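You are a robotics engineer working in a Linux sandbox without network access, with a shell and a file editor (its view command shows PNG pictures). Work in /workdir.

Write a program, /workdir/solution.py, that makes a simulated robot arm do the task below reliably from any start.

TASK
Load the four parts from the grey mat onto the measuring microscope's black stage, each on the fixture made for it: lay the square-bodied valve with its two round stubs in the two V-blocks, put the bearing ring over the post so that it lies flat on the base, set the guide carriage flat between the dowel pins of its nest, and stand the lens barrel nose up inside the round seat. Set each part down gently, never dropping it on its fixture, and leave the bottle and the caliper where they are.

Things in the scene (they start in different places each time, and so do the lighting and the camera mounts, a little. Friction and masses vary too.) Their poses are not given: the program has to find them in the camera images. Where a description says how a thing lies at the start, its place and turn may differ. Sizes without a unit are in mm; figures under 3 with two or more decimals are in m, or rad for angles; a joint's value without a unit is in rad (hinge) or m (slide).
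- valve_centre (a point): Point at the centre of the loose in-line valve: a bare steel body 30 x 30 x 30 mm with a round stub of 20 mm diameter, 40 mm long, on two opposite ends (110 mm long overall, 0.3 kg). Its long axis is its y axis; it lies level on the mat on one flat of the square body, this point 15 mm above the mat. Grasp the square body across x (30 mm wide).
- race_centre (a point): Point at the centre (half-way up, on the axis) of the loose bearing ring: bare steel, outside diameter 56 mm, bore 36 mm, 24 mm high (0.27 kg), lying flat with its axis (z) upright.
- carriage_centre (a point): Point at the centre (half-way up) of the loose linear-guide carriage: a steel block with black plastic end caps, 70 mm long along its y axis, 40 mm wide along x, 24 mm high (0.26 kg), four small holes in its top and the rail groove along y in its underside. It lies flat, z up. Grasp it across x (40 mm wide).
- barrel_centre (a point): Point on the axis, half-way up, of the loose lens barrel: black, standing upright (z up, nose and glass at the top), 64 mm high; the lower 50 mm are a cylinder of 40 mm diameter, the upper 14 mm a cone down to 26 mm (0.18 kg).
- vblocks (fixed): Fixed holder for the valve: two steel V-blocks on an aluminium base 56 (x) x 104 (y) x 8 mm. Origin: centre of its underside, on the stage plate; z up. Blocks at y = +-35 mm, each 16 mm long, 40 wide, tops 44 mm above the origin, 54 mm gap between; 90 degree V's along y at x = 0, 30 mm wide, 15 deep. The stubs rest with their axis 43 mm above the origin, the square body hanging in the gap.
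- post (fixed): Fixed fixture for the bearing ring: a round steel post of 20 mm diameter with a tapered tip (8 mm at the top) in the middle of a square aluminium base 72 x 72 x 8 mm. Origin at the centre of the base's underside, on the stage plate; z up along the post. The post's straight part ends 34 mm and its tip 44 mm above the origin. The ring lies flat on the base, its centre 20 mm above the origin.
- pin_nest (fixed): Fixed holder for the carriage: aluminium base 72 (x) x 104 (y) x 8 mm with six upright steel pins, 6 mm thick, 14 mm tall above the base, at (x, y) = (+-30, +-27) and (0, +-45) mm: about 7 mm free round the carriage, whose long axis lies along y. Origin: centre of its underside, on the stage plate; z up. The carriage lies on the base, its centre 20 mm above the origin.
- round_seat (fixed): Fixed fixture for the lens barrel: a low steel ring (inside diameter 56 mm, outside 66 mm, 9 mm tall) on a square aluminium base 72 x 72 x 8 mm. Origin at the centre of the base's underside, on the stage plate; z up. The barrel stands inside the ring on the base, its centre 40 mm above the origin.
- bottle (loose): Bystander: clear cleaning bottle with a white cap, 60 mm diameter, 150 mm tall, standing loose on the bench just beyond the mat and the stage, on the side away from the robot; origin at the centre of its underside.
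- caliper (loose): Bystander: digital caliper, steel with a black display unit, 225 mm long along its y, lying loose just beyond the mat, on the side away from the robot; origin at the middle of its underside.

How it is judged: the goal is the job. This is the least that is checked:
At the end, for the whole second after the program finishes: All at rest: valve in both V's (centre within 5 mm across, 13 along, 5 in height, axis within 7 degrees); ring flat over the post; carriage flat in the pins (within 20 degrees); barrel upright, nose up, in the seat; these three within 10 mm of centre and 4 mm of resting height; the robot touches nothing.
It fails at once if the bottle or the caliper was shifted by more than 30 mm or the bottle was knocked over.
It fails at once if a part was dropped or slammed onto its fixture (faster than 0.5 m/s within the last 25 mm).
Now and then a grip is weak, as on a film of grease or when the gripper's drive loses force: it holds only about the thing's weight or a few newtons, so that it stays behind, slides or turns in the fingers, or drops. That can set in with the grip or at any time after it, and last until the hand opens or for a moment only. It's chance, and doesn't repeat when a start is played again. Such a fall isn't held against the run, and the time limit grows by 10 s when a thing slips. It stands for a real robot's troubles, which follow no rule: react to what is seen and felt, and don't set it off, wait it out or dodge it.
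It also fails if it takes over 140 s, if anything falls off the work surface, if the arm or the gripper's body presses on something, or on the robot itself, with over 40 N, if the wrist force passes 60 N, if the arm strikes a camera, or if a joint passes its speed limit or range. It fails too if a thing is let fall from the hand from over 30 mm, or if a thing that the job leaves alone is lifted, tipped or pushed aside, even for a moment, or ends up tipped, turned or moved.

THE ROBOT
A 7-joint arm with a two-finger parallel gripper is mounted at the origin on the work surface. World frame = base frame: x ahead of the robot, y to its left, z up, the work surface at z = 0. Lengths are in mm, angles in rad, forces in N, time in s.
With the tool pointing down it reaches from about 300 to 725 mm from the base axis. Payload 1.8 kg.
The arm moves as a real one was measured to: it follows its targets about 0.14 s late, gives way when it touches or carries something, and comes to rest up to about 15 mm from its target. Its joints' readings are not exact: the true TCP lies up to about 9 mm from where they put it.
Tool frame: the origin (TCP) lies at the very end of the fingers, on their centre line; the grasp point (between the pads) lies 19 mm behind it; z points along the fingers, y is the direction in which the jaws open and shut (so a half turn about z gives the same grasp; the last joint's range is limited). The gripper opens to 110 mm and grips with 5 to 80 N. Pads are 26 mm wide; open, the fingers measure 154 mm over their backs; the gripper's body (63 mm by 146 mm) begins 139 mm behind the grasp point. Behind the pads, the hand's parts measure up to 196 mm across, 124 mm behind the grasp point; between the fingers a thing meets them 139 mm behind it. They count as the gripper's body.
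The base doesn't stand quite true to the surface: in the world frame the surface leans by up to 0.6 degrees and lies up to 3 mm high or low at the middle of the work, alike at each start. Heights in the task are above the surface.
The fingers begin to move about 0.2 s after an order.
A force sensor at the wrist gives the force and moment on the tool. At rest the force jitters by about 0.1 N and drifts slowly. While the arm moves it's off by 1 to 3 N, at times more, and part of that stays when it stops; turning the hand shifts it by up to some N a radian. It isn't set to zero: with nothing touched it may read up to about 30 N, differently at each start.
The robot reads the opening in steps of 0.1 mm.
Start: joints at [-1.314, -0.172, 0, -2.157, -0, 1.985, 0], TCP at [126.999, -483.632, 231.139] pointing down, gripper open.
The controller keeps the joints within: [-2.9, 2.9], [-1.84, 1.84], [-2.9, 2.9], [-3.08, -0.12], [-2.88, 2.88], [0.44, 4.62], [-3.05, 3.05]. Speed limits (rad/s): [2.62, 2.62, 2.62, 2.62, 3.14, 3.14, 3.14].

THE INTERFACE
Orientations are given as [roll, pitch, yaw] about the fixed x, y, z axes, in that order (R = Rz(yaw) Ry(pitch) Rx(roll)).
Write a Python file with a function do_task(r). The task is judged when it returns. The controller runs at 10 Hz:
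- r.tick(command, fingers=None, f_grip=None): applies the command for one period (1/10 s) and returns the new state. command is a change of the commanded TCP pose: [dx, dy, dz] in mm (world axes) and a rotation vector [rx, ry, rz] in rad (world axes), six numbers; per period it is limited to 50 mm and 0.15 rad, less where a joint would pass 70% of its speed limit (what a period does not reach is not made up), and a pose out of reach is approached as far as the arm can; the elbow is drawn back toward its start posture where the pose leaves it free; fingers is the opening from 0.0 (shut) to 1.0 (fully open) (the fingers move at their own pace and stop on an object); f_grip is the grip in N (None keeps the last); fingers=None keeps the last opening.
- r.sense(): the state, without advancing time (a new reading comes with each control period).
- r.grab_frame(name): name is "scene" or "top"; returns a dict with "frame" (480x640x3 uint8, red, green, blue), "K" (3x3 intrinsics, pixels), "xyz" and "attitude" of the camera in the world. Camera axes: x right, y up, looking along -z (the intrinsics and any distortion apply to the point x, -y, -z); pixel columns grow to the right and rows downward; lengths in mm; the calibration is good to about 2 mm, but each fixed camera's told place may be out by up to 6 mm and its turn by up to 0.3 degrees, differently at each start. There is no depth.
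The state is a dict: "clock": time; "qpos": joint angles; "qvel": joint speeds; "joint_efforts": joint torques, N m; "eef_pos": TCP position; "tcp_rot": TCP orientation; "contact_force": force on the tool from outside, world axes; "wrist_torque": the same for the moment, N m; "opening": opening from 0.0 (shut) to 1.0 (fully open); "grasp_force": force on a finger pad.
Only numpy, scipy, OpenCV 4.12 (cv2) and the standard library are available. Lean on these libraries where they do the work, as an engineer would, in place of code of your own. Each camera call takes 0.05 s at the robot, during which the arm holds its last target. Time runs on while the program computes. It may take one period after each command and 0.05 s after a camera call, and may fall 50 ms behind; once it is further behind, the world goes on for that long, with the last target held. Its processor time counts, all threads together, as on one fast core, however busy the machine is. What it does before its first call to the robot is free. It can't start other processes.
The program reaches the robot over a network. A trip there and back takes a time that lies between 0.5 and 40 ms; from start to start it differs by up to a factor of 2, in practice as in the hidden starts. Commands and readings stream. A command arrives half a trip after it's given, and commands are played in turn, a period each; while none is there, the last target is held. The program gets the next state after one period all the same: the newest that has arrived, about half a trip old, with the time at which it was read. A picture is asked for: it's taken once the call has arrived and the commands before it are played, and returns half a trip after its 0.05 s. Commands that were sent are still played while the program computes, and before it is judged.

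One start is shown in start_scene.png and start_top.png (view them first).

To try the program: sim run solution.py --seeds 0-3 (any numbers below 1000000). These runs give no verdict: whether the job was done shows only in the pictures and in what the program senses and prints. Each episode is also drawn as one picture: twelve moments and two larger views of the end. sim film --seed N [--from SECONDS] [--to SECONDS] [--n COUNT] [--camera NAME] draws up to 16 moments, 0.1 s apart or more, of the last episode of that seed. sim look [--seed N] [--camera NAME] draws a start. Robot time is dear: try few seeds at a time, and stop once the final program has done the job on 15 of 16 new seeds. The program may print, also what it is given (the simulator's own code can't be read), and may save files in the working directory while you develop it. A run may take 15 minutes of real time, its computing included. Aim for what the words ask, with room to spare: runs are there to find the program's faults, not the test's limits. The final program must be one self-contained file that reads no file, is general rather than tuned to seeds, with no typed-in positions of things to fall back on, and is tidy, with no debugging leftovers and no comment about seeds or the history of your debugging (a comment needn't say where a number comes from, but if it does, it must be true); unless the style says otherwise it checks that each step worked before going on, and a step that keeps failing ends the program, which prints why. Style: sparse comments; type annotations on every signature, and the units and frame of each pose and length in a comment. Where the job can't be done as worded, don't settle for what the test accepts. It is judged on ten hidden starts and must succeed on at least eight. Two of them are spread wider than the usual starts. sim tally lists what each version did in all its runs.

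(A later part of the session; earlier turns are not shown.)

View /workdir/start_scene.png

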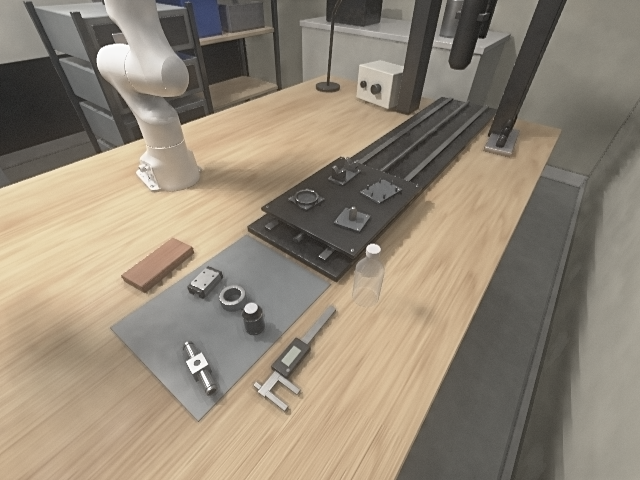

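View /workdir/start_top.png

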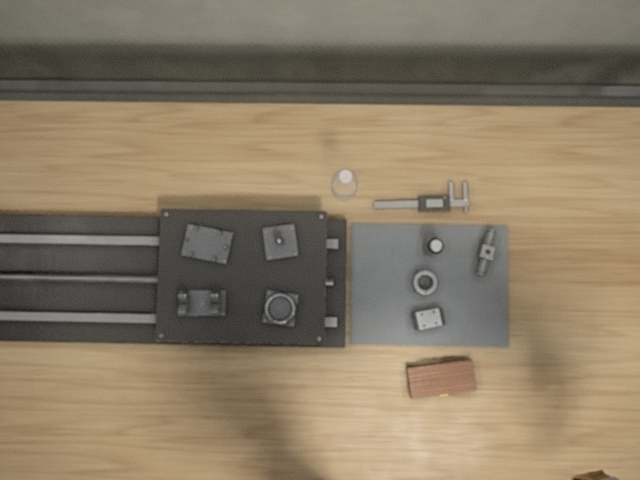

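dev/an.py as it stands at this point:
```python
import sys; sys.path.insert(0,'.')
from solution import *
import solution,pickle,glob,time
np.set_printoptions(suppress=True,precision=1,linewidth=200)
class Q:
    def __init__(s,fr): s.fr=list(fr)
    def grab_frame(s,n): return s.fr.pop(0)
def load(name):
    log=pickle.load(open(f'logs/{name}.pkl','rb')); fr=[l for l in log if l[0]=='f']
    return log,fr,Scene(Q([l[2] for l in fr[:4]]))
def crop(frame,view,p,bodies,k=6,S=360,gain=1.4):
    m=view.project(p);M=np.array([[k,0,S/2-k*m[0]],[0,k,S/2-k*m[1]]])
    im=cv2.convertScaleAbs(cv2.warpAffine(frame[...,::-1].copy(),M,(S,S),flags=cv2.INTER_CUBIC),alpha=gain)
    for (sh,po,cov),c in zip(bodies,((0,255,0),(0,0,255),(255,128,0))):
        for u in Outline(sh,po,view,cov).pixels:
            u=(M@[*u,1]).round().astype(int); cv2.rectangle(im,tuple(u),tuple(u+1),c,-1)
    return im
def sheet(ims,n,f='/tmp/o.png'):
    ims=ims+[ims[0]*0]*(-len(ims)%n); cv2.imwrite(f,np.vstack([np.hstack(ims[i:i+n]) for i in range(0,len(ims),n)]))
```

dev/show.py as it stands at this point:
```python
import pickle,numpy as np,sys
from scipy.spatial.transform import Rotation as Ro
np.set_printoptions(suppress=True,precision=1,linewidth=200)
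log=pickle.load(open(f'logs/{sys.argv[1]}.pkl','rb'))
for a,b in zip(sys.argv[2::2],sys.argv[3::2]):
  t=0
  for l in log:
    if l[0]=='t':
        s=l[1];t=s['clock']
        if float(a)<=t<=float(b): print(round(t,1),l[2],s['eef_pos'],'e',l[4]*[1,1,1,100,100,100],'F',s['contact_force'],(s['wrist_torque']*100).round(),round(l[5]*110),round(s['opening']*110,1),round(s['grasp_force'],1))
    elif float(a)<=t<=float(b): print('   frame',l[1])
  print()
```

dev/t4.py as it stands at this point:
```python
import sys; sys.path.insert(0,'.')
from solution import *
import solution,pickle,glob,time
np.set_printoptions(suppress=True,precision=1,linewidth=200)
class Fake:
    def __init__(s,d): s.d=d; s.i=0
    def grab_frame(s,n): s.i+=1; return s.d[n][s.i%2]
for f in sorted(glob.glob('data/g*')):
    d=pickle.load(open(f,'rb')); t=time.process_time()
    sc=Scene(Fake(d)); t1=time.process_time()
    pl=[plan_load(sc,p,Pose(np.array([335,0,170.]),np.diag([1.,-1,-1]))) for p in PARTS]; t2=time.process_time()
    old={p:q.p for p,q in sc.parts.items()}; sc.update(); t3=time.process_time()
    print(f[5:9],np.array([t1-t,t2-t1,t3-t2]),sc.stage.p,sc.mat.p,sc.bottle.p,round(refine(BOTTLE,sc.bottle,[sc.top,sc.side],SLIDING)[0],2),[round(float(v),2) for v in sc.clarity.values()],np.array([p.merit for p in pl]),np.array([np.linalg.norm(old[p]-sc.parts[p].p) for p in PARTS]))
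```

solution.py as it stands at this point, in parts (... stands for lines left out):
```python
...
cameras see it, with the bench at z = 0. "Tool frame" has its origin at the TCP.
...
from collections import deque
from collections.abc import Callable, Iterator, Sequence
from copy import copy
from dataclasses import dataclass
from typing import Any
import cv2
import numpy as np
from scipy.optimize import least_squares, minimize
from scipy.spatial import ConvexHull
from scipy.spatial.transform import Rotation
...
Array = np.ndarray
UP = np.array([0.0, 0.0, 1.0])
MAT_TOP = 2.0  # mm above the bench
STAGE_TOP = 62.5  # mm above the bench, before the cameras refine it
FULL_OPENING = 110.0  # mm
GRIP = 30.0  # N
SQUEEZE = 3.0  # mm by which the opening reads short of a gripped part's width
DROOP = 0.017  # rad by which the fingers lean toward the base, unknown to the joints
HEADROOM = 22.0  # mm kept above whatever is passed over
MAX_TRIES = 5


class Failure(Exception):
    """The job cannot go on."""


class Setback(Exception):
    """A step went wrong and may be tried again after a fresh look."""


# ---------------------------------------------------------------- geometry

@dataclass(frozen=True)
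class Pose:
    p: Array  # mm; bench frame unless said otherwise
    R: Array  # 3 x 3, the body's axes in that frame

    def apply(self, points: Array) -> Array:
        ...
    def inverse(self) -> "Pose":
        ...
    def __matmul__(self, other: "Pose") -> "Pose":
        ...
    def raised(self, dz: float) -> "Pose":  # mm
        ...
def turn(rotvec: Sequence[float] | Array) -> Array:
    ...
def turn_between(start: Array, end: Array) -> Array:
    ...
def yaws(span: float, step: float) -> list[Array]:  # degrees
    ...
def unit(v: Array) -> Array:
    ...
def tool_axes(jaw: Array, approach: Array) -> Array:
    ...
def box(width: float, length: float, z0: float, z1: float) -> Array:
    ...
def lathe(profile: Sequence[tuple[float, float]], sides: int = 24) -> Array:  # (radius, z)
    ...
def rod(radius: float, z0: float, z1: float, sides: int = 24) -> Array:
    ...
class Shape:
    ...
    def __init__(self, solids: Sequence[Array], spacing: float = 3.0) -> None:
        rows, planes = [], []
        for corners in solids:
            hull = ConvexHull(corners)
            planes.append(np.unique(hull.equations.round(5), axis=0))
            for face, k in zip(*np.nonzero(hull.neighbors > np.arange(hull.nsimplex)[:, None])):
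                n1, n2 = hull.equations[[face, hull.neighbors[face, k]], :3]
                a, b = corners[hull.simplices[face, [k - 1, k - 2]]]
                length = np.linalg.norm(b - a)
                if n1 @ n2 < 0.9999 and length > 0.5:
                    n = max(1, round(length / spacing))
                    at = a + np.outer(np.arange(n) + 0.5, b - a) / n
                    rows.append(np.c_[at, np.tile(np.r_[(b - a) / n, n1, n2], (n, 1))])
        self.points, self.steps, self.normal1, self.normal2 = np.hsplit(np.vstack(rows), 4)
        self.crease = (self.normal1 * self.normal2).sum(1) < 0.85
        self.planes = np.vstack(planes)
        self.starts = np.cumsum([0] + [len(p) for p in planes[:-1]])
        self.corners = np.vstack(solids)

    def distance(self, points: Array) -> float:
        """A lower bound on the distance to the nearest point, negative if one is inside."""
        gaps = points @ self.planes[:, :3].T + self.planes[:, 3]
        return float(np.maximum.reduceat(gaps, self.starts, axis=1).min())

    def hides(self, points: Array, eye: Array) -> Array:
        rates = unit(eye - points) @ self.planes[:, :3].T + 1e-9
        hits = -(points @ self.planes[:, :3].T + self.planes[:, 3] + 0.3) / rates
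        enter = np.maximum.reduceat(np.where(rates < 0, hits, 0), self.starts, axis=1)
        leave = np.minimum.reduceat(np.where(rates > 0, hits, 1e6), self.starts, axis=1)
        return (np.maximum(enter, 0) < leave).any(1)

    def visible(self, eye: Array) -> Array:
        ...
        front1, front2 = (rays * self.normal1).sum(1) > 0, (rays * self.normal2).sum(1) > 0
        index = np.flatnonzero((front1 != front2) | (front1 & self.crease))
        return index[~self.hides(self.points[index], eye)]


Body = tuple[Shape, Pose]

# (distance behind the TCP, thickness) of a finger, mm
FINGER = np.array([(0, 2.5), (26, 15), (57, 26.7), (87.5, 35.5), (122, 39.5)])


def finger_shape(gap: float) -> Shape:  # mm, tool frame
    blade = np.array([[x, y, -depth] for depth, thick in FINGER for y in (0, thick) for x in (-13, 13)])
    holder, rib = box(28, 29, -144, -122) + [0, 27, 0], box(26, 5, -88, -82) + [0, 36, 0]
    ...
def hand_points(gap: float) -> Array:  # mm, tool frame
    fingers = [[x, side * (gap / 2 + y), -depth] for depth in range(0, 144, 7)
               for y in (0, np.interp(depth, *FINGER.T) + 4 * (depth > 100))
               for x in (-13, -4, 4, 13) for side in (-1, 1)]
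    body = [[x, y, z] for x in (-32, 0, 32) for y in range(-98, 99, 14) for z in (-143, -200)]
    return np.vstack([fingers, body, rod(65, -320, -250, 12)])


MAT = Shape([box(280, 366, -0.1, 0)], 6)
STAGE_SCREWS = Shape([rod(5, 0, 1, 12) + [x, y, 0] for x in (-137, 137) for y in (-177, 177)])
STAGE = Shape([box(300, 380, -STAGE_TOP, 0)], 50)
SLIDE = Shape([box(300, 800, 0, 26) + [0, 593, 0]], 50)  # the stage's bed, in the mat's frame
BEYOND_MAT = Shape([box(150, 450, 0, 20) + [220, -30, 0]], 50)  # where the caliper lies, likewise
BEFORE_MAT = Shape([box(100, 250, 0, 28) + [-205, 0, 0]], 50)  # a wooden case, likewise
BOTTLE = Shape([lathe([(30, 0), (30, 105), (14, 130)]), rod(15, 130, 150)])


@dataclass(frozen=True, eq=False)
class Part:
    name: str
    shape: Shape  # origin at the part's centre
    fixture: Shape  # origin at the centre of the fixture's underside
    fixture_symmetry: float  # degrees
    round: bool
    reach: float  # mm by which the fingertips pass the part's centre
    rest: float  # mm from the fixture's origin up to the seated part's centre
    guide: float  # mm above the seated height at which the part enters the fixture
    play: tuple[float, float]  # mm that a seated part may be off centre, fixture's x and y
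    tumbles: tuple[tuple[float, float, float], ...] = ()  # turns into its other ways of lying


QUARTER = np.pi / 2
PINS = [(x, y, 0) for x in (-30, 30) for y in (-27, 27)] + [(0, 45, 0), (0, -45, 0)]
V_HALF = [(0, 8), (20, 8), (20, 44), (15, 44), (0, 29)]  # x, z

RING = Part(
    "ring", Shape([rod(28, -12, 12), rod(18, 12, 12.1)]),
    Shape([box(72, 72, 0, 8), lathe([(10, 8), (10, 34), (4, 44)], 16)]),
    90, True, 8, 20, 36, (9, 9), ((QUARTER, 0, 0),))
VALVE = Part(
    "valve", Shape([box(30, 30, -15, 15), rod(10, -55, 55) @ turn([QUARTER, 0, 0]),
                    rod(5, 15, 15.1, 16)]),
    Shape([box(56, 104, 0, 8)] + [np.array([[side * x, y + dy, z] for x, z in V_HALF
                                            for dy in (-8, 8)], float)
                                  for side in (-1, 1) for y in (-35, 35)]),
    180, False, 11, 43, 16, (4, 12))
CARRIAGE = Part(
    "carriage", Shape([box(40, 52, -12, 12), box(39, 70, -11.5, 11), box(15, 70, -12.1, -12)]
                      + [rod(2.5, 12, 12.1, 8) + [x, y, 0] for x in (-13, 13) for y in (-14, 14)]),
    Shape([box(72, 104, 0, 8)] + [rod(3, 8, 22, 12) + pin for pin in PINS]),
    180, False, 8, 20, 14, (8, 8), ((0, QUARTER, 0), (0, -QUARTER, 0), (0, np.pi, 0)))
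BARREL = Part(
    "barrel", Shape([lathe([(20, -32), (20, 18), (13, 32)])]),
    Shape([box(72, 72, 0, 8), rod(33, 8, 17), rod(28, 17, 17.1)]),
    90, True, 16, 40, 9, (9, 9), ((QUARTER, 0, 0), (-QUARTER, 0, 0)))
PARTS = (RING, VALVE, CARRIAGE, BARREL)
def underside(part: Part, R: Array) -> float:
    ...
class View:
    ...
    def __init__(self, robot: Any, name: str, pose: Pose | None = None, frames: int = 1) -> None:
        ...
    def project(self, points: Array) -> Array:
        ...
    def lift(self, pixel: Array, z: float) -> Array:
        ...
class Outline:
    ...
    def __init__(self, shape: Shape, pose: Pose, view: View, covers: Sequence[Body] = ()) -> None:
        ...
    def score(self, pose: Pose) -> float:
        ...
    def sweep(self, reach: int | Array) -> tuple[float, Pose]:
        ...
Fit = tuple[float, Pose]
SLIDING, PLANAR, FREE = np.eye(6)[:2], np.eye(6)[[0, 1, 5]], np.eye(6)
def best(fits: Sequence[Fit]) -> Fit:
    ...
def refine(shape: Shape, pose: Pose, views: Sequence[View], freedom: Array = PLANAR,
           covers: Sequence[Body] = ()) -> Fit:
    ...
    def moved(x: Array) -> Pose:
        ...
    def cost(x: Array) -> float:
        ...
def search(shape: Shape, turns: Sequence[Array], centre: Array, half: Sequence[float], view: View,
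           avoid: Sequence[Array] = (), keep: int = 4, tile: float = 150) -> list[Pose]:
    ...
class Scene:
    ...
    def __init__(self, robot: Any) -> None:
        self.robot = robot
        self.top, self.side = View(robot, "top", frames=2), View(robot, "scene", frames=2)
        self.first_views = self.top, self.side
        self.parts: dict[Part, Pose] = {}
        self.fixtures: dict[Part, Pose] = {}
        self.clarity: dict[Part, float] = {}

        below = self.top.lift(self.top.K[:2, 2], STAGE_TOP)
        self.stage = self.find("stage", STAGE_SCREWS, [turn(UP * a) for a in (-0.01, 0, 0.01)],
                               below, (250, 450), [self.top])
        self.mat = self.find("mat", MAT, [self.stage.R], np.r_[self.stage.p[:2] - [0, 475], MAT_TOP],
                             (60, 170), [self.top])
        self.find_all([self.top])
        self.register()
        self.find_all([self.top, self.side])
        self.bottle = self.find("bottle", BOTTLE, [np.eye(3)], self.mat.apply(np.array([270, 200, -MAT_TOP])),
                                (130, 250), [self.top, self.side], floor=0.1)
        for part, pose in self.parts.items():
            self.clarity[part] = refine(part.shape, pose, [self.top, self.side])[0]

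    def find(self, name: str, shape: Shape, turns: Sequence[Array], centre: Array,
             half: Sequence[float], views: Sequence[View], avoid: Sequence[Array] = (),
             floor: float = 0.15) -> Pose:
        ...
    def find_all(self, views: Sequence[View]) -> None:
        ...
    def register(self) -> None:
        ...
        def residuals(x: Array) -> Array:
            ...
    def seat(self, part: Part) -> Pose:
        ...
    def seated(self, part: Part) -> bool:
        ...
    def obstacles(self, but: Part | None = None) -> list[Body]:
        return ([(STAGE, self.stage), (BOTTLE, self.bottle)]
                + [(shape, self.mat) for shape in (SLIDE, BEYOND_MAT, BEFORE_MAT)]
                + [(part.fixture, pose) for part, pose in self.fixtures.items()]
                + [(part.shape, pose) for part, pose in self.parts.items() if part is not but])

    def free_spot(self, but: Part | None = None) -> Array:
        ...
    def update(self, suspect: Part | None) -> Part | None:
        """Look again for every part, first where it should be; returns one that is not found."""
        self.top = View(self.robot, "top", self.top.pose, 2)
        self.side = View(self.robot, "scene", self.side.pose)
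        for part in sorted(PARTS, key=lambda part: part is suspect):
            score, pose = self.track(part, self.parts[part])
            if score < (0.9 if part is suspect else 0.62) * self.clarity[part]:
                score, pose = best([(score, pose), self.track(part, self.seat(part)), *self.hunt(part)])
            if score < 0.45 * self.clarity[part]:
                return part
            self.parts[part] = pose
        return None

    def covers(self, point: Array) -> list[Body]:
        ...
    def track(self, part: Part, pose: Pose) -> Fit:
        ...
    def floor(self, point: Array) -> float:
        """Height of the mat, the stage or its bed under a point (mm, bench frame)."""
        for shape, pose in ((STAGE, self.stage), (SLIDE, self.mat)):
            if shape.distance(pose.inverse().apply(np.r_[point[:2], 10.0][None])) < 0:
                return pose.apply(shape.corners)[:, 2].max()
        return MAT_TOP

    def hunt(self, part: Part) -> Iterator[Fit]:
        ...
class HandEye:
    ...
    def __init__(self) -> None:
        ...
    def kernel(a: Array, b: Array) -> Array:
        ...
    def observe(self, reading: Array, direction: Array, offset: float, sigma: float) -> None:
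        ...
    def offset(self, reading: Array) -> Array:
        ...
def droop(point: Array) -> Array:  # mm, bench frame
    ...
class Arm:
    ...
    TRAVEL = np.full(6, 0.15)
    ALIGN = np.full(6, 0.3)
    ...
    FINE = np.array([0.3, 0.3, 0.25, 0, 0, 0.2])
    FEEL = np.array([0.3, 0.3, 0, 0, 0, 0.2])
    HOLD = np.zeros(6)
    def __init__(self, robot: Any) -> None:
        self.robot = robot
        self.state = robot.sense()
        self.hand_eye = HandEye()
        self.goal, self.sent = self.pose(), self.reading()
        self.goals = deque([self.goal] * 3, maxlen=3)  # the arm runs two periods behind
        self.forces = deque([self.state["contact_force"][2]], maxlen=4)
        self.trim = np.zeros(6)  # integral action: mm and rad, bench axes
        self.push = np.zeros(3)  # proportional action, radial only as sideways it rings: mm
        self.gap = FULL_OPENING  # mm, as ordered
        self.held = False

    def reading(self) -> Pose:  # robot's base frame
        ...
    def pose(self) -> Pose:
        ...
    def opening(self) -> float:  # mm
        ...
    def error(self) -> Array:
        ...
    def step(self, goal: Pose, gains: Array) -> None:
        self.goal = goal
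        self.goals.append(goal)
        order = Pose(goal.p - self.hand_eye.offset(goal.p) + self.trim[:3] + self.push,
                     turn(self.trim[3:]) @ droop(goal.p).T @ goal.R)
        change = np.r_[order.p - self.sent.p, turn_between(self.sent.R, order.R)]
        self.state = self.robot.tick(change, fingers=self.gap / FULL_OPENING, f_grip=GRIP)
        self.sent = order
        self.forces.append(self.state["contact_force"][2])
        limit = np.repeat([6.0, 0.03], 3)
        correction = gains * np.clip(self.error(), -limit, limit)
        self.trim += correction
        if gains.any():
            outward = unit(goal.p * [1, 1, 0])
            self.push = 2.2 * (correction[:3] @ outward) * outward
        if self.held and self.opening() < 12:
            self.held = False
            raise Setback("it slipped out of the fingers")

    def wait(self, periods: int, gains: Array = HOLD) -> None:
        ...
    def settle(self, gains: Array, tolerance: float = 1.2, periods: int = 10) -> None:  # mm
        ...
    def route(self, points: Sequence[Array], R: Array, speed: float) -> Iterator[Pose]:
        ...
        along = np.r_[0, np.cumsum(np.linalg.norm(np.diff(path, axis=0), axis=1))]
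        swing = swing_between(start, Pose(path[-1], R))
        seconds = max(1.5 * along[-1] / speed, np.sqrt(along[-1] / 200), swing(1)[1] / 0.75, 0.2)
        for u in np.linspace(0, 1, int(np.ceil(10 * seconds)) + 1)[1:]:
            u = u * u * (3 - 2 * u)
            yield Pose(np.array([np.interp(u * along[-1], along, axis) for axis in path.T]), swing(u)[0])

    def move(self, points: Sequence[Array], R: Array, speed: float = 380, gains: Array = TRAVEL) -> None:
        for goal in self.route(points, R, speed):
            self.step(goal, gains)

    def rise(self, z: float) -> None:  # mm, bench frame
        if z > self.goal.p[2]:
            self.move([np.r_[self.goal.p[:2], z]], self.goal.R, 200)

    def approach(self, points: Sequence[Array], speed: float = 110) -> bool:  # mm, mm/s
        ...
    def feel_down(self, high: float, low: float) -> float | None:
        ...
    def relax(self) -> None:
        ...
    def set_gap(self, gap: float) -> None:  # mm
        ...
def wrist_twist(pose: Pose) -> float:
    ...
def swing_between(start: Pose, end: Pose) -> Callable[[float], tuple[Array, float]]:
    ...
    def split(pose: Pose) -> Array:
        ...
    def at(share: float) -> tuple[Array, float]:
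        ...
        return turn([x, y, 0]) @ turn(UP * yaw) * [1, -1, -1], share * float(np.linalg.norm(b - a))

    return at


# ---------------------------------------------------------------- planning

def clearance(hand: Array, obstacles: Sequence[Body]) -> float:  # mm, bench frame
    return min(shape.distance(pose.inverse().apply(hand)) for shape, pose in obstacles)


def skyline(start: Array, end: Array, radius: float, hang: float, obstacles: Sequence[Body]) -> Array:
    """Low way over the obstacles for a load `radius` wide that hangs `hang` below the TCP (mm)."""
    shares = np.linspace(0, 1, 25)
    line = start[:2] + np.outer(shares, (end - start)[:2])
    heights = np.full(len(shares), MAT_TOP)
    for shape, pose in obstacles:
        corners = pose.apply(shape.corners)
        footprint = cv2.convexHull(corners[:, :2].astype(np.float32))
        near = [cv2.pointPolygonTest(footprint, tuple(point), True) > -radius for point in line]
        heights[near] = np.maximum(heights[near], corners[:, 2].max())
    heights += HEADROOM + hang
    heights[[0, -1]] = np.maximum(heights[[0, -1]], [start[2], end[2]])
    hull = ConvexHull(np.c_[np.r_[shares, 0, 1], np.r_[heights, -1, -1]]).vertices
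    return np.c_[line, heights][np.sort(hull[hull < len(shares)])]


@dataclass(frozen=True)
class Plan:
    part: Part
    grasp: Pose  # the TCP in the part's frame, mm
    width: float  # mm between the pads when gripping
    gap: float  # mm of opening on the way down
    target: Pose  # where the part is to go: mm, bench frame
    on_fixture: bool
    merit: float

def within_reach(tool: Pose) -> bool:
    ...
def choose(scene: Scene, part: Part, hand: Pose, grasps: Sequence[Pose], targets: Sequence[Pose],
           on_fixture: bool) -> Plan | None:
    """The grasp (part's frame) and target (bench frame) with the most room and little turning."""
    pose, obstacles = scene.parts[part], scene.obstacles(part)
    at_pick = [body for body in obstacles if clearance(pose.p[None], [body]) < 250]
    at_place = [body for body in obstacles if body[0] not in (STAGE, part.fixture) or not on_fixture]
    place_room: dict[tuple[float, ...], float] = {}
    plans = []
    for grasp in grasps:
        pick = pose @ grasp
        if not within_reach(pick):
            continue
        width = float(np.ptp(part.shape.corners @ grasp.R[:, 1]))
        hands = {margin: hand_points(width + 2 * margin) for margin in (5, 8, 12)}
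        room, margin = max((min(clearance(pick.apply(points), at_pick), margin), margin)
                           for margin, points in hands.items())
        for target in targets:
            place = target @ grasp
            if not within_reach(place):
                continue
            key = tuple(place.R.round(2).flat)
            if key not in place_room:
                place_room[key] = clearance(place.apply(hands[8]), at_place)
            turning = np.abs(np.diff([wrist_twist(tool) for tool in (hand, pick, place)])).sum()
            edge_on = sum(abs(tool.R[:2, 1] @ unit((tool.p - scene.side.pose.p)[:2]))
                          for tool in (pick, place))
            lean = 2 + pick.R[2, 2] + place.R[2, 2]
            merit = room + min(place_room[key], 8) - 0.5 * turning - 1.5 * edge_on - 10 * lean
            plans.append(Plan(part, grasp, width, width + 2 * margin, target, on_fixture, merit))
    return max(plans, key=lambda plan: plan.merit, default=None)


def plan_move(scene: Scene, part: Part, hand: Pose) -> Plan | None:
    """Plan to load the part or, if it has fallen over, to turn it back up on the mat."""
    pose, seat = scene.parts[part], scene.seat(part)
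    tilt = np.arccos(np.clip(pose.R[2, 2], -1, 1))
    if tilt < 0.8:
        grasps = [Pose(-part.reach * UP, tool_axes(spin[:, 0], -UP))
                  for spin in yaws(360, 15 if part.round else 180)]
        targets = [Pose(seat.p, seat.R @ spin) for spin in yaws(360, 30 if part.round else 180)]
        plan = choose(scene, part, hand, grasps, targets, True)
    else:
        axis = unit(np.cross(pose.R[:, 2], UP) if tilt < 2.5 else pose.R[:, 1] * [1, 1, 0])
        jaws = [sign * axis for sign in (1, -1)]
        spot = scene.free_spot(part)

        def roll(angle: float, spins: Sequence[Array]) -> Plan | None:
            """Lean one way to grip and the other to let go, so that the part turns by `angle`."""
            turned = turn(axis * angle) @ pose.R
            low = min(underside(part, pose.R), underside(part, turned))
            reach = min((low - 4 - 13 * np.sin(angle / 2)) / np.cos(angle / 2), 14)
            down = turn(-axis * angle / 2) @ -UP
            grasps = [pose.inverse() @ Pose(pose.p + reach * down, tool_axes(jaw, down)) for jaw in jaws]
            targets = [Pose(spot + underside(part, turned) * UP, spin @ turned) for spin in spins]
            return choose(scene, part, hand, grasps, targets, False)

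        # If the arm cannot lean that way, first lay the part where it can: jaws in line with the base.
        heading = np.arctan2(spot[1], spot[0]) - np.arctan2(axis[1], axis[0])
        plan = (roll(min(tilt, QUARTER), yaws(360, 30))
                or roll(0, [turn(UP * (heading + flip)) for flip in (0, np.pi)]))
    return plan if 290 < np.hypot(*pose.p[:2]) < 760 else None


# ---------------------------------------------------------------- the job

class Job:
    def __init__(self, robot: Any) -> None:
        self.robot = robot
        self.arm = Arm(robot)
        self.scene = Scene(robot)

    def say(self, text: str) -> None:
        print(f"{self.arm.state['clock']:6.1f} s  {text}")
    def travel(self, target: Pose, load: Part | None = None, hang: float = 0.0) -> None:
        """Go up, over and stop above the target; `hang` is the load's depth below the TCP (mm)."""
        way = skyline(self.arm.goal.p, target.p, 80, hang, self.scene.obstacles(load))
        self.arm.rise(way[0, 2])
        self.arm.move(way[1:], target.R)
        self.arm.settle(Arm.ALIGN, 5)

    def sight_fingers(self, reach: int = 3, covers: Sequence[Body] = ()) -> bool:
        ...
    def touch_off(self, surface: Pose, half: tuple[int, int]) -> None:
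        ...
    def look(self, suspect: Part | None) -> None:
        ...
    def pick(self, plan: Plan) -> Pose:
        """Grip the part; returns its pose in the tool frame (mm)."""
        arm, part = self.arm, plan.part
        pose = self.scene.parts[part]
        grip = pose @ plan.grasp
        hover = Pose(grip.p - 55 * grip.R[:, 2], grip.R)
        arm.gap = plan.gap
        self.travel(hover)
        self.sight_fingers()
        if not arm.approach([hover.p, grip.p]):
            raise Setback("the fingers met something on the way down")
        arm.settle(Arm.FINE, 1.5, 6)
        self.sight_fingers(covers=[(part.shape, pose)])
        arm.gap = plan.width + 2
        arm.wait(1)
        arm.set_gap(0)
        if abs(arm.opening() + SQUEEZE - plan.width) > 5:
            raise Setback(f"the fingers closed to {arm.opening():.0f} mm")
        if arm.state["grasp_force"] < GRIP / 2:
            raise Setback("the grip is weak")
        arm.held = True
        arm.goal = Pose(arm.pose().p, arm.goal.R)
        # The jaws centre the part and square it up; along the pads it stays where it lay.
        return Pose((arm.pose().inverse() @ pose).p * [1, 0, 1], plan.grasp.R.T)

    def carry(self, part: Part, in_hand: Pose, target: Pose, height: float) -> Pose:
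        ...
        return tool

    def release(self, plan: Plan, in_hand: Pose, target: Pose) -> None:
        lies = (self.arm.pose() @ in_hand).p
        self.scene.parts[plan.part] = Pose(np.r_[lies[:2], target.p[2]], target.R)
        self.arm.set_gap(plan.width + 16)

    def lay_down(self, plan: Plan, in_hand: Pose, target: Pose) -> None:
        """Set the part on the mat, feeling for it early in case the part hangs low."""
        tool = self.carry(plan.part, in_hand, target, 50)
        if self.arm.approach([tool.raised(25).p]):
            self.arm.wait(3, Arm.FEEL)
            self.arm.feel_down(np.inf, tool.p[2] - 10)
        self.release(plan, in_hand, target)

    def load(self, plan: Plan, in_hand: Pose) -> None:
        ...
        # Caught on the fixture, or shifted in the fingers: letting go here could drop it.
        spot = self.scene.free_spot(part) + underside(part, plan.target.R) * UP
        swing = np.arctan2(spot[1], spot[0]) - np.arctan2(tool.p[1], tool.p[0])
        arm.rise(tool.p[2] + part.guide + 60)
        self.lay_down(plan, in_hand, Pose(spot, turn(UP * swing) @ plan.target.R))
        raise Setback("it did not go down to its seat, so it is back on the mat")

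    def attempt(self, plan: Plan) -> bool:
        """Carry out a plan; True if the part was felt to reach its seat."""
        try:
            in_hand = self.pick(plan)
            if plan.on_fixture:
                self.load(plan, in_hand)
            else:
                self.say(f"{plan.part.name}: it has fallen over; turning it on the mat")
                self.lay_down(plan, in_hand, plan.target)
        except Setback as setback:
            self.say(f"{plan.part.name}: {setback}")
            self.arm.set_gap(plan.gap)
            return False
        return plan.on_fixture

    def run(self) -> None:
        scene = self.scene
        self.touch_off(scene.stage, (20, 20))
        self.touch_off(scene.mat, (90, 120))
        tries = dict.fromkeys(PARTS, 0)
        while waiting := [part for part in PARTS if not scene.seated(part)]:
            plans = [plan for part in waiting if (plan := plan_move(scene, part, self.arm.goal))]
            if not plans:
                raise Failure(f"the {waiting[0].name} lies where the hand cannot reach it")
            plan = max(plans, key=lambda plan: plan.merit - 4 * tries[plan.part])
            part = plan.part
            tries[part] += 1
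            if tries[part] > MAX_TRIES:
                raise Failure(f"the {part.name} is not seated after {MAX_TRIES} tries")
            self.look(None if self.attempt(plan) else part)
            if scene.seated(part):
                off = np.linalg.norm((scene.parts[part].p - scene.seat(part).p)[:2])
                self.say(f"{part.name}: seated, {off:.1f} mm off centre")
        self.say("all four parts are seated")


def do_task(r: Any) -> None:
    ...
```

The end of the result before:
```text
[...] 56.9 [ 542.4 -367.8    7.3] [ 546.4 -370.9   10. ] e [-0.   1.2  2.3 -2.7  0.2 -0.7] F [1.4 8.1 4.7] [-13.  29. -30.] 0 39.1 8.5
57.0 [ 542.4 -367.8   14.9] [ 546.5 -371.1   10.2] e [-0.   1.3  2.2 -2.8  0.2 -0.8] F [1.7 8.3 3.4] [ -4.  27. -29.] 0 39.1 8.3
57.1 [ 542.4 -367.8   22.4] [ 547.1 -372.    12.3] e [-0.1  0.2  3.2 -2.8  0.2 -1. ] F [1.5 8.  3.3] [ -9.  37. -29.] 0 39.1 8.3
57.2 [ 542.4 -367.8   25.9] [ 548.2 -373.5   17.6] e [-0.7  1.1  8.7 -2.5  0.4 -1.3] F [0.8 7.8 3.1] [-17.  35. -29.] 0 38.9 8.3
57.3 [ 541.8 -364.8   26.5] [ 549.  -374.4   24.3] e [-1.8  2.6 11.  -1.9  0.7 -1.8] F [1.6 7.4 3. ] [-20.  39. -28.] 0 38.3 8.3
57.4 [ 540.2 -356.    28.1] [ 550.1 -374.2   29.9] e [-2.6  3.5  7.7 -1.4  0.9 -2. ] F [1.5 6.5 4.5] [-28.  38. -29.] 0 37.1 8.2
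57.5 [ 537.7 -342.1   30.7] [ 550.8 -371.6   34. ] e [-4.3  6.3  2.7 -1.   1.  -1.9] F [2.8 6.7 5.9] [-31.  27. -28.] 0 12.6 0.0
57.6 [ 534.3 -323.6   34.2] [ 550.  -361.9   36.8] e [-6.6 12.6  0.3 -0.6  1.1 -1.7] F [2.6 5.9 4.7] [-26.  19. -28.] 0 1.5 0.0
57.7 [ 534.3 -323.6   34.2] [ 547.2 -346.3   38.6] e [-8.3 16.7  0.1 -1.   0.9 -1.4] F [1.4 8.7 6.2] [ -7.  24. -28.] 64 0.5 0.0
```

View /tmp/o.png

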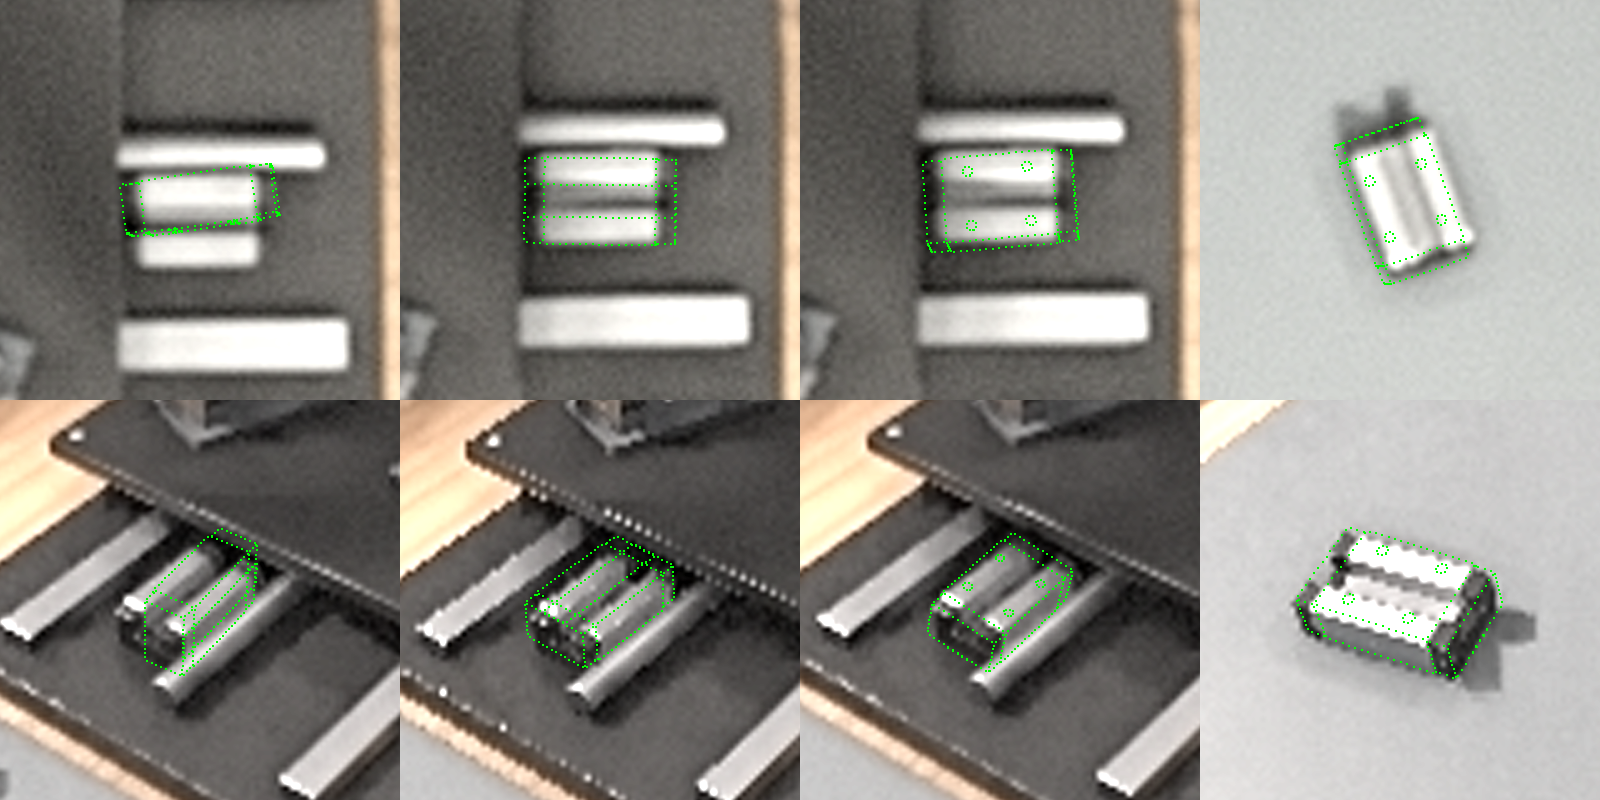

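```bash
cd /workdir; cat > dev/t14.py <<'E'
from an import *
def car(w,d,L=52,cw=39):
    leg=(40-w)/2
    return Shape([box(40,L,-12+d,12),box(cw,70,-12+d,11.5)]+[box(leg,l,-12,-12+d+1)+[s*(20-leg/2-.2),0,0] for s in(-1,1) for l in (L,70)]+[rod(2.5,12,12.1,8)+[x,y,0] for x in(-13,13) for y in(-14,14)])
def mark(w): return Shape([box(40, 52, -12, 12), box(39, 70, -11.5, 11), box(w, 70, -12.1, -12)]+[rod(2.5,12,12.1,8)+[x,y,0] for x in(-13,13) for y in(-14,14)])
log,fr,sc=load('50127_0'); cases=[(sc.top,sc.side,sc.parts[CARRIAGE])]
for i,l in enumerate(fr):
    if i>4 and l[1]=='scene' and fr[i-1][1]=='top' and l[3]['state']['clock']>112:
        top,side=View(Q([fr[i-2][2],fr[i-1][2]]),'top',sc.top.pose,2),View(Q([l[2]]),'scene',sc.side.pose)
        q=Pose(*l[3]['parts']['carriage']); y=np.arctan2(q.R[0,1],-q.R[1,1])
        cases.append((top,side,Pose(np.r_[q.p[:2],14 if q.p[1]<-50 else 33],turn(UP*y))))
for lab,sh in [(f'mark{w}',mark(w)) for w in(10,12,15)]+[(f'car{w},{d}',car(w,d)) for w in(10,12,14,16) for d in(7,11)]:
    out=[]
    for top,side,q in cases:
        for R in(q.R,q.R@turn([0,np.pi,0])):
            p=Pose(q.p,R); out.append(round(best([refine(sh,s,[top,side]) for s in(p,Outline(sh,p,top).sweep(4)[1])])[0],2))
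    print(lab,out)
E
python3 dev/t14.py
```

```text
mark10 [np.float64(0.57), np.float64(0.35), np.float64(0.31), np.float64(0.33), np.float64(0.37), np.float64(0.3)]
mark12 [np.float64(0.57), np.float64(0.35), np.float64(0.31), np.float64(0.36), np.float64(0.37), np.float64(0.34)]
mark15 [np.float64(0.57), np.float64(0.37), np.float64(0.31), np.float64(0.38), np.float64(0.37), np.float64(0.4)]
car10,7 [np.float64(0.51), np.float64(0.38), np.float64(0.3), np.float64(0.38), np.float64(0.37), np.float64(0.36)]
car10,11 [np.float64(0.5), np.float64(0.36), np.float64(0.3), np.float64(0.38), np.float64(0.36), np.float64(0.36)]
car12,7 [np.float64(0.5), np.float64(0.38), np.float64(0.3), np.float64(0.4), np.float64(0.37), np.float64(0.38)]
car12,11 [np.float64(0.5), np.float64(0.36), np.float64(0.3), np.float64(0.42), np.float64(0.36), np.float64(0.39)]
car14,7 [np.float64(0.51), np.float64(0.39), np.float64(0.3), np.float64(0.41), np.float64(0.37), np.float64(0.42)]
car14,11 [np.float64(0.5), np.float64(0.36), np.float64(0.3), np.float64(0.43), np.float64(0.36), np.float64(0.44)]
car16,7 [np.float64(0.51), np.float64(0.39), np.float64(0.3), np.float64(0.41), np.float64(0.37), np.float64(0.45)]
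car16,11 [np.float64(0.5), np.float64(0.37), np.float64(0.3), np.float64(0.43), np.float64(0.35), np.float64(0.46)]
```

```bash
cd /workdir; python3 dev/show.py 50127_0 122.6 124.2 129.5 131.6 | cut -c 1-140
python3 - <<'E'
s=open('solution.py').read()
def rep(a,b,n=1):
    global s
    assert s.count(a)>=1,a
    s=s.replace(a,b)
def between(a,b,new):
    global s
    i=s.index(a); j=s.index(b,i); s=s[:i]+new+s[j:]
between("        self.points, self.steps, self.normal1","    def hides",'''        self.planes = np.vstack(planes)
        self.starts = np.cumsum([0] + [len(p) for p in planes[:-1]])
        self.corners = np.vstack(solids)
        table = np.vstack(rows)
        at, _, n1, n2 = np.hsplit(table, 4)
        # Where a face runs on flush into the next solid, no edge shows.
        seam = np.any([(self.distances(at + 0.3 * a - 0.05 * b) < 0) & (self.distances(at + 0.3 * a + 0.05 * b) > 0)
                       for a, b in ((n1, n2), (n2, n1))], axis=0)
        self.points, self.steps, self.normal1, self.normal2 = np.hsplit(table[~seam], 4)
        self.crease = (self.normal1 * self.normal2).sum(1) < 0.85

    def distances(self, points: Array) -> Array:
        """Lower bounds on the points' distances from the shape, negative inside it."""
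        gaps = points @ self.planes[:, :3].T + self.planes[:, 3]
        return np.maximum.reduceat(gaps, self.starts, axis=1).min(1)

''')
rep("shape.distance(pose.inverse().apply(np.r_[point[:2], 10.0][None])) < 0","clearance(np.array([[*point[:2], 10.0]]), [(shape, pose)]) < 0")
between("def clearance","def skyline","")
rep('''# (distance behind the TCP''','''
def clearance(points: Array, obstacles: Sequence[Body]) -> float:  # mm, bench frame
    return min((shape.distances(pose.inverse().apply(points)).min() for shape, pose in obstacles),
               default=np.inf)


# (distance behind the TCP''')
rep('''Shape([box(40, 52, -12, 12), box(39, 70, -11.5, 11), box(15, 70, -12.1, -12)]
''','''Shape([box(40, 52, -1, 12), box(39.4, 70, -1, 11.6)]
                      + [box(12, 52, -12, -1) + [x, 0, 0] for x in (-14, 14)]
                      + [box(11.4, 70, -11.6, -1) + [x, 0, 0] for x in (-14, 14)]
''')
between("SLIDE = ","BOTTLE = ",'''# In the mat's frame: the stage's bed and rails, the caliper's side of the mat, and a wooden case's.
BED = Shape([box(300, 800, 0, 19) + [0, 593, 0]], 50)
SURROUNDS = [BED, Shape([box(w, 770, 0, 36) + [x, 605, 0] for x, w in ((-90, 22), (0, 14), (90, 22))], 50),
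             Shape([box(150, 450, 0, 20) + [220, -30, 0]], 50),
             Shape([box(100, 250, 0, 28) + [-205, 0, 0]], 50)]
''')
rep("(SLIDE, BEYOND_MAT, BEFORE_MAT)","SURROUNDS"); rep("(SLIDE, self.mat)","(BED, self.mat)")
rep('''        self.clarity: dict[Part, float] = {}
''','''        self.clarity: dict[Part, float] = {}  # how well each part's outline fitted at first
        self.last_score: dict[Part, float] = {}
''')
rep("self.clarity[part] = refine(","self.clarity[part] = self.last_score[part] = refine(")
rep('''            if score < (0.9 if part is suspect else 0.62) * self.clarity[part]:
''','''            if score < (0.9 * self.clarity[part] if part is suspect else 0.65 * self.last_score[part]):
''')
rep('''                return part
            self.parts[part] = pose
''','''                return part
            self.parts[part], self.last_score[part] = pose, score
''')
rep("MAX_TRIES = 5","MAX_TRIES = 7")
rep("    merit: float\n","    room: float  # mm around the hand as it grips\n    merit: float\n")
rep("on_fixture, merit))","on_fixture, room, merit))")
between("def plan_move","# ---------------------------------------------------------------- the job",'''def plan_move(scene: Scene, part: Part, hand: Pose) -> Plan | None:
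    """Plan to load the part or, if it has fallen over, to turn it back up on the mat."""
    pose, seat = scene.parts[part], scene.seat(part)
    if not 290 < np.hypot(*pose.p[:2]) < 760:
        return None
    tilt = np.arccos(np.clip(pose.R[2, 2], -1, 1))
    if tilt < 0.8:
        grasps = [Pose(-part.reach * UP, tool_axes(spin[:, 0], -UP))
                  for spin in yaws(360, 15 if part.round else 180)]
        targets = [Pose(seat.p, seat.R @ spin) for spin in yaws(360, 30 if part.round else 180)]
        return choose(scene, part, hand, grasps, targets, True)

    spot = scene.free_spot(part)
    axis = unit(np.cross(pose.R[:, 2], UP) if tilt < 2.5 else pose.R[:, 1] * [1, 1, 0])

    def roll(angle: float, jaws: Sequence[Array], spins: Sequence[Array]) -> Plan | None:
        """Lean one way to grip and the other to let go, so that the part turns by `angle`."""
        turned = turn(axis * angle) @ pose.R
        low = min(underside(part, pose.R), underside(part, turned))
        reach = min((low - 4 - 13 * np.sin(angle / 2)) / np.cos(angle / 2), 14)
        down = turn(-axis * angle / 2) @ -UP
        grasps = [pose.inverse() @ Pose(pose.p + reach * down, tool_axes(sign * jaw, down))
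                  for jaw in jaws for sign in (1, -1)]
        targets = [Pose(spot + underside(part, turned) * UP, spin @ turned) for spin in spins]
        return choose(scene, part, hand, grasps, targets, False)

    plan = roll(min(tilt, QUARTER), [axis], yaws(360, 30))
    if plan is not None and plan.room > 2:
        return plan
    # No room to lean there: first lay it in the open, to be rolled about a line from the base.
    heading = np.arctan2(spot[1], spot[0]) - np.arctan2(axis[1], axis[0])
    return roll(0, [axis] if part.round else [axis, np.cross(axis, UP)],
                [turn(UP * (heading + flip)) for flip in (0, np.pi)])


''')
rep('''        if not arm.approach([hover.p, grip.p]):
            raise Setback("the fingers met something on the way down")
        arm.settle(Arm.FINE, 1.5, 6)
''','''        if arm.approach([hover.p, grip.p]):
            arm.settle(Arm.FINE, 1.5, 6)
        if np.linalg.norm(arm.pose().p - grip.p) > 8:
            raise Setback("the fingers met something on the way down")
''')
# weak grip
rep('''    def move(self, points: Sequence[Array], R: Array, speed: float = 380, gains: Array = TRAVEL) -> None:
        for goal in self.route(points, R, speed):
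            self.step(goal, gains)
''','''    def move(self, points: Sequence[Array], R: Array, speed: float) -> None:  # mm, bench frame; mm/s
        for goal in self.route(points, R, speed):
            self.step(goal, self.TRAVEL)
            if self.held and not self.weak and self.state["grasp_force"] < GRIP / 2:
                self.weak = True
                raise WeakGrip
''')
rep('''        self.held = False

    def reading''','''        self.held = False
        self.weak = False  # the present grip has been felt to weaken

    def reading''')
rep('''        self.held = False
        self.gap = gap''','''        self.held = self.weak = False
        self.gap = gap''')
rep('''# ---------------------------------------------------------------- geometry''','''class WeakGrip(Exception):
    """The pads have lost their force while the part is still between them."""


# ---------------------------------------------------------------- geometry''')
rep("self.arm.move(way[1:], target.R)","self.arm.move(way[1:], target.R, 150 if self.arm.weak else 290 if load else 380)")
between("    def attempt(","    def run(",'''    def deliver(self, plan: Plan, in_hand: Pose) -> None:
        if plan.on_fixture:
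            self.load(plan, in_hand)
        else:
            self.lay_down(plan, in_hand, plan.target)

    def attempt(self, plan: Plan) -> bool:
        """Carry out a plan; True if all went as it should."""
        origin = self.scene.parts[plan.part]
        try:
            in_hand = self.pick(plan)
            try:
                self.deliver(plan, in_hand)
            except WeakGrip:
                # Rather than fling it along, stop and make for the nearer place to set it down.
                back, on = (np.linalg.norm(pose.p - self.arm.goal.p) for pose in (origin, plan.target))
                if back < on:
                    self.lay_down(plan, in_hand, origin)
                    raise Setback("the grip weakened, so it is back where it was") from None
                self.deliver(plan, in_hand)
        except Setback as setback:
            self.say(f"{plan.part.name}: {setback}")
            self.arm.set_gap(plan.gap)
            return False
        return True

''')
rep('''            self.look(None if self.attempt(plan) else part)
''','''            if not plan.on_fixture:
                self.say(f"{part.name}: it has fallen over; turning it on the mat")
            just_righted = not plan.on_fixture and plan.target.R[2, 2] > 0.9
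            self.look(None if self.attempt(plan) and not just_righted else part)
''')
open('solution.py','w').write(s)
E
grep -n "def lay_down" -A9 solution.py; OMP_NUM_THREADS=1 python3 dev/t4.py 2>&1 | tail -3
```

```text
122.7 [497.1  46.7  87.8] [500.3  47.4 101.4] e [ 5.6  2.  -3.3  3.1  1.2  8. ] F [-2.1  2.5 -3.2] [  4. -37.   4.] 50 50.0 0.0
122.8 [499.1  46.7  85.2] [504.6  47.2  96.8] e [ 4.8  2.3 -2.6  3.4  1.   7.2] F [-3.   2.5 -2.5] [  4. -40.   3.] 50 50.0 0.0
122.9 [499.8  46.7  84.2] [507.9  47.1  93.6] e [ 3.8  2.5 -2.1  3.3  0.8  6.4] F [-2.4  3.2 -3.2] [  3. -42.   3.] 50 50.0 0.0
123.0 [499.8  46.7  84.2] [510.1  47.1  92. ] e [ 2.5  2.6 -1.6  3.   0.6  5.5] F [-3.   3.  -2.6] [  2. -42.   4.] 50 50.0 0.0
123.1 [499.8  46.7  84.2] [511.2  47.4  91.8] e [ 1.   2.6 -0.9  2.6  0.3  4.4] F [-3.4  2.8 -2.8] [  1. -41.   2.] 50 50.0 0.0
123.2 [499.8  46.7  84.2] [511.5  48.1  92.3] e [-0.1  2.4 -0.6  2.1  0.2  3.2] F [-3.7  2.3 -2.4] [  1. -41.   3.] 50 50.0 0.0
   frame scene
123.3 [499.8  46.7  82.2] [511.7  49.   92.5] e [-0.5  1.4 -1.2  1.4  0.1  2.2] F [-3.8  2.8 -2.6] [ -2. -37.   3.] 50 50.0 0.0
123.4 [499.3  46.6  76.7] [511.5  49.3  92.2] e [-0.6  0.6 -1.4  0.7  0.   1. ] F [-3.1  3.  -2.4] [ -1. -39.   3.] 50 50.0 0.0
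123.5 [497.7  46.4  68.9] [510.6  49.4  90.3] e [-0.5  0.3 -3.1  0.3 -0.1  0.5] F [-2.6  2.8 -2. ] [ -2. -39.   2.] 50 50.0 0.0
123.6 [495.7  46.2  59.7] [510.   49.5  85.8] e [-0.1  0.1 -6.8  0.2 -0.5  0.1] F [-2.8  2.7 -2. ] [ -1. -38.   2.] 50 50.0 0.0
123.7 [493.6  45.9  49.9] [510.   49.7  77.8] e [ -1.1  -0.3 -10.1   0.2  -0.9  -0.1] F [-3.2  3.3 -2.5] [ -2. -42.   2.] 50 50.0 0.0
123.8 [491.7  45.6  40.6] [509.   49.5  67.1] e [ -3.1  -0.7 -11.3   0.2  -0.9  -0.2] F [-2.5  3.  -2.9] [ -1. -44.   2.] 50 50.0 0.0
123.9 [490.   45.4  32.8] [506.6  49.   55.5] e [ -4.1  -0.8 -10.4   0.2  -1.   -0.3] F [-2.5  2.5 -2.8] [ -2. -44.   2.] 50 50.0 0.0
124.0 [488.9  45.3  27.4] [503.5  48.4  45.1] e [-3.7 -0.6 -8.1  0.3 -1.2 -0.3] F [-3.4  2.2 -3. ] [ -1. -42.   2.] 50 50.0 0.0
124.1 [488.4  45.2  25.4] [500.7  47.8  37.6] e [-2.1 -0.3 -5.6  0.3 -1.5 -0.3] F [-3.5  2.7 -3.3] [ -2. -43.   2.] 50 50.0 0.0

129.5 [586.  362.5  90.8] [596.3 366.6 102.6] e [-1.3 -0.1  0.3  1.1 -0.3  0. ] F [-3.4  2.5 -4.2] [-2.  8.  4.] 0 37.6 29.2
129.6 [586.  362.5  88.6] [596.1 366.4 101.1] e [-1.3 -0.3 -1.4  1.2 -0.2 -0. ] F [-2.9  2.3 -4.2] [-2. 10.  4.] 0 37.6 29.2
129.7 [586.  362.5  86.4] [595.6 366.   99. ] e [-1.1 -0.1 -2.1  1.2 -0.1 -0. ] F [-3.5  2.  -3.3] [-14.  13.   4.] 0 37.6 29.2
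129.8 [586.  362.5  84.2] [595.5 365.6  98. ] e [-0.6  0.3 -2.2  1.3 -0.1 -0.1] F [-4.4  2.5 -1.5] [-10.  37.   7.] 0 37.6 29.2
129.9 [586.  362.5  82. ] [595.6 365.5  97.8] e [-0.5  0.7 -3.4  1.3 -0.  -0.1] F [-4.2  2.2 -0.9] [-16.  37.   6.] 0 37.6 29.2
130.0 [586.  362.5  79.8] [595.8 365.6  97.5] e [-0.6  0.7 -5.4  1.4 -0.  -0.1] F [-3.9  2.  -0.5] [-18.  38.   6.] 0 37.6 29.2
130.1 [586.  362.5  77.6] [595.9 365.5  96.9] e [-0.8  0.6 -7.3  1.4  0.1 -0.1] F [-4.5  2.1  0.5] [-22.  49.   7.] 0 37.6 29.2
130.2 [586.  362.5  75.4] [595.9 365.2  96.3] e [-0.9  0.8 -8.9  1.4  0.2 -0.1] F [-4.6  1.6  1.8] [-28.  61.   9.] 0 37.6 29.3
130.3 [586.  362.5  73.2] [596.  365.   95.8] e [ -0.9   1.1 -10.5   1.5   0.3  -0.1] F [-4.9  1.5  2.2] [-26.  61.   8.] 0 37.6 29.3
130.4 [586.  362.5  71. ] [596.2 364.9  95.2] e [ -1.    1.3 -12.2   1.5   0.3  -0.1] F [-5.   1.6  3. ] [-32.  65.   9.] 0 37.6 29.3
130.5 [586.  362.5  71. ] [596.3 364.7  94.6] e [ -1.1   1.4 -13.8   1.5   0.4  -0.1] F [-4.9  1.   3.8] [-33.  75.  10.] 0 37.6 29.3
130.6 [586.  362.5  71. ] [596.3 364.6  94.4] e [ -1.3   1.6 -15.4   1.5   0.5  -0.1] F [-5.3  1.4  3.8] [-31.  78.  10.] 0 37.6 29.3
130.7 [586.  362.5  85.2] [596.3 364.6  94.5] e [ -1.3   1.7 -15.2   1.5   0.5  -0.1] F [-5.   1.7  3.2] [-19.  74.   9.] 0 37.6 29.3
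130.8 [586.  362.5  85.2] [596.5 365.4  96. ] e [ -1.3   1.6 -15.3   1.6   0.6  -0.1] F [-4.4  2.5 -0.1] [-4. 42.  6.] 0 37.6 29.3
130.9 [586.  362.5  89.9] [596.5 365.7  96.6] e [-1.5  0.9 -2.5  1.5  0.8 -0.2] F [-4.   2.9 -1.5] [-2. 33.  5.] 0 37.6 29.3
131.0 [586.  362.5 101.8] [596.7 365.8  97.1] e [-1.5  0.6 -3.2  1.5  0.9 -0.2] F [-3.5  2.8 -4. ] [12. 28.  6.] 0 37.6 29.3
131.1 [586.  362.5 117.2] [597.  365.9 100.1] e [-1.7  0.5  1.   1.5  1.  -0.2] F [-3.7  2.4 -6.3] [ 1. 15.  4.] 0 37.6 29.3
131.2 [586.  362.5 132.6] [597.  364.9 107.9] e [-2.   0.4 10.   1.5  1.1 -0.2] F [-3.6  3.7 -5.5] [-2. 15.  4.] 0 37.6 29.3
131.3 [586.  362.5 144.4] [597.3 364.  121.5] e [-2.   1.4 17.5  1.7  0.9 -0.1] F [-2.7  3.5 -5.3] [-1. 13.  4.] 0 37.6 29.3
131.4 [586.  362.5 149.2] [597.8 363.9 137.4] e [-2.4  2.3 19.3  1.8  0.9  0. ] F [-3.2  4.3 -4.6] [-2. 11.  4.] 0 37.6 29.3
131.5 [585.7 359.5 149. ] [597.8 364.3 150.1] e [-2.9  2.4 15.3  1.7  1.1  0.2] F [-4.4  3.7 -3.8] [ 1. 13.  4.] 0 37.6 29.3

892:    def lay_down(self, plan: Plan, in_hand: Pose, target: Pose) -> None:
893-        """Set the part on the mat, feeling for it early in case the part hangs low."""
894-        tool = self.carry(plan.part, in_hand, target, 50)
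895-        if self.arm.approach([tool.raised(25).p]):
896-            self.arm.wait(3, Arm.FEEL)
897-            self.arm.feel_down(np.inf, tool.p[2] - 10)
898-        self.release(plan, in_hand, target)
899-
900-    def load(self, plan: Plan, in_hand: Pose) -> None:
901-        arm, part = self.arm, plan.part
    pl=[plan_load(sc,p,Pose(np.array([335,0,170.]),np.diag([1.,-1,-1]))) for p in PARTS]; t2=time.process_time()
        ^^^^^^^^^
NameError: name 'plan_load' is not defined. Did you mean: 'plan_move'?
```

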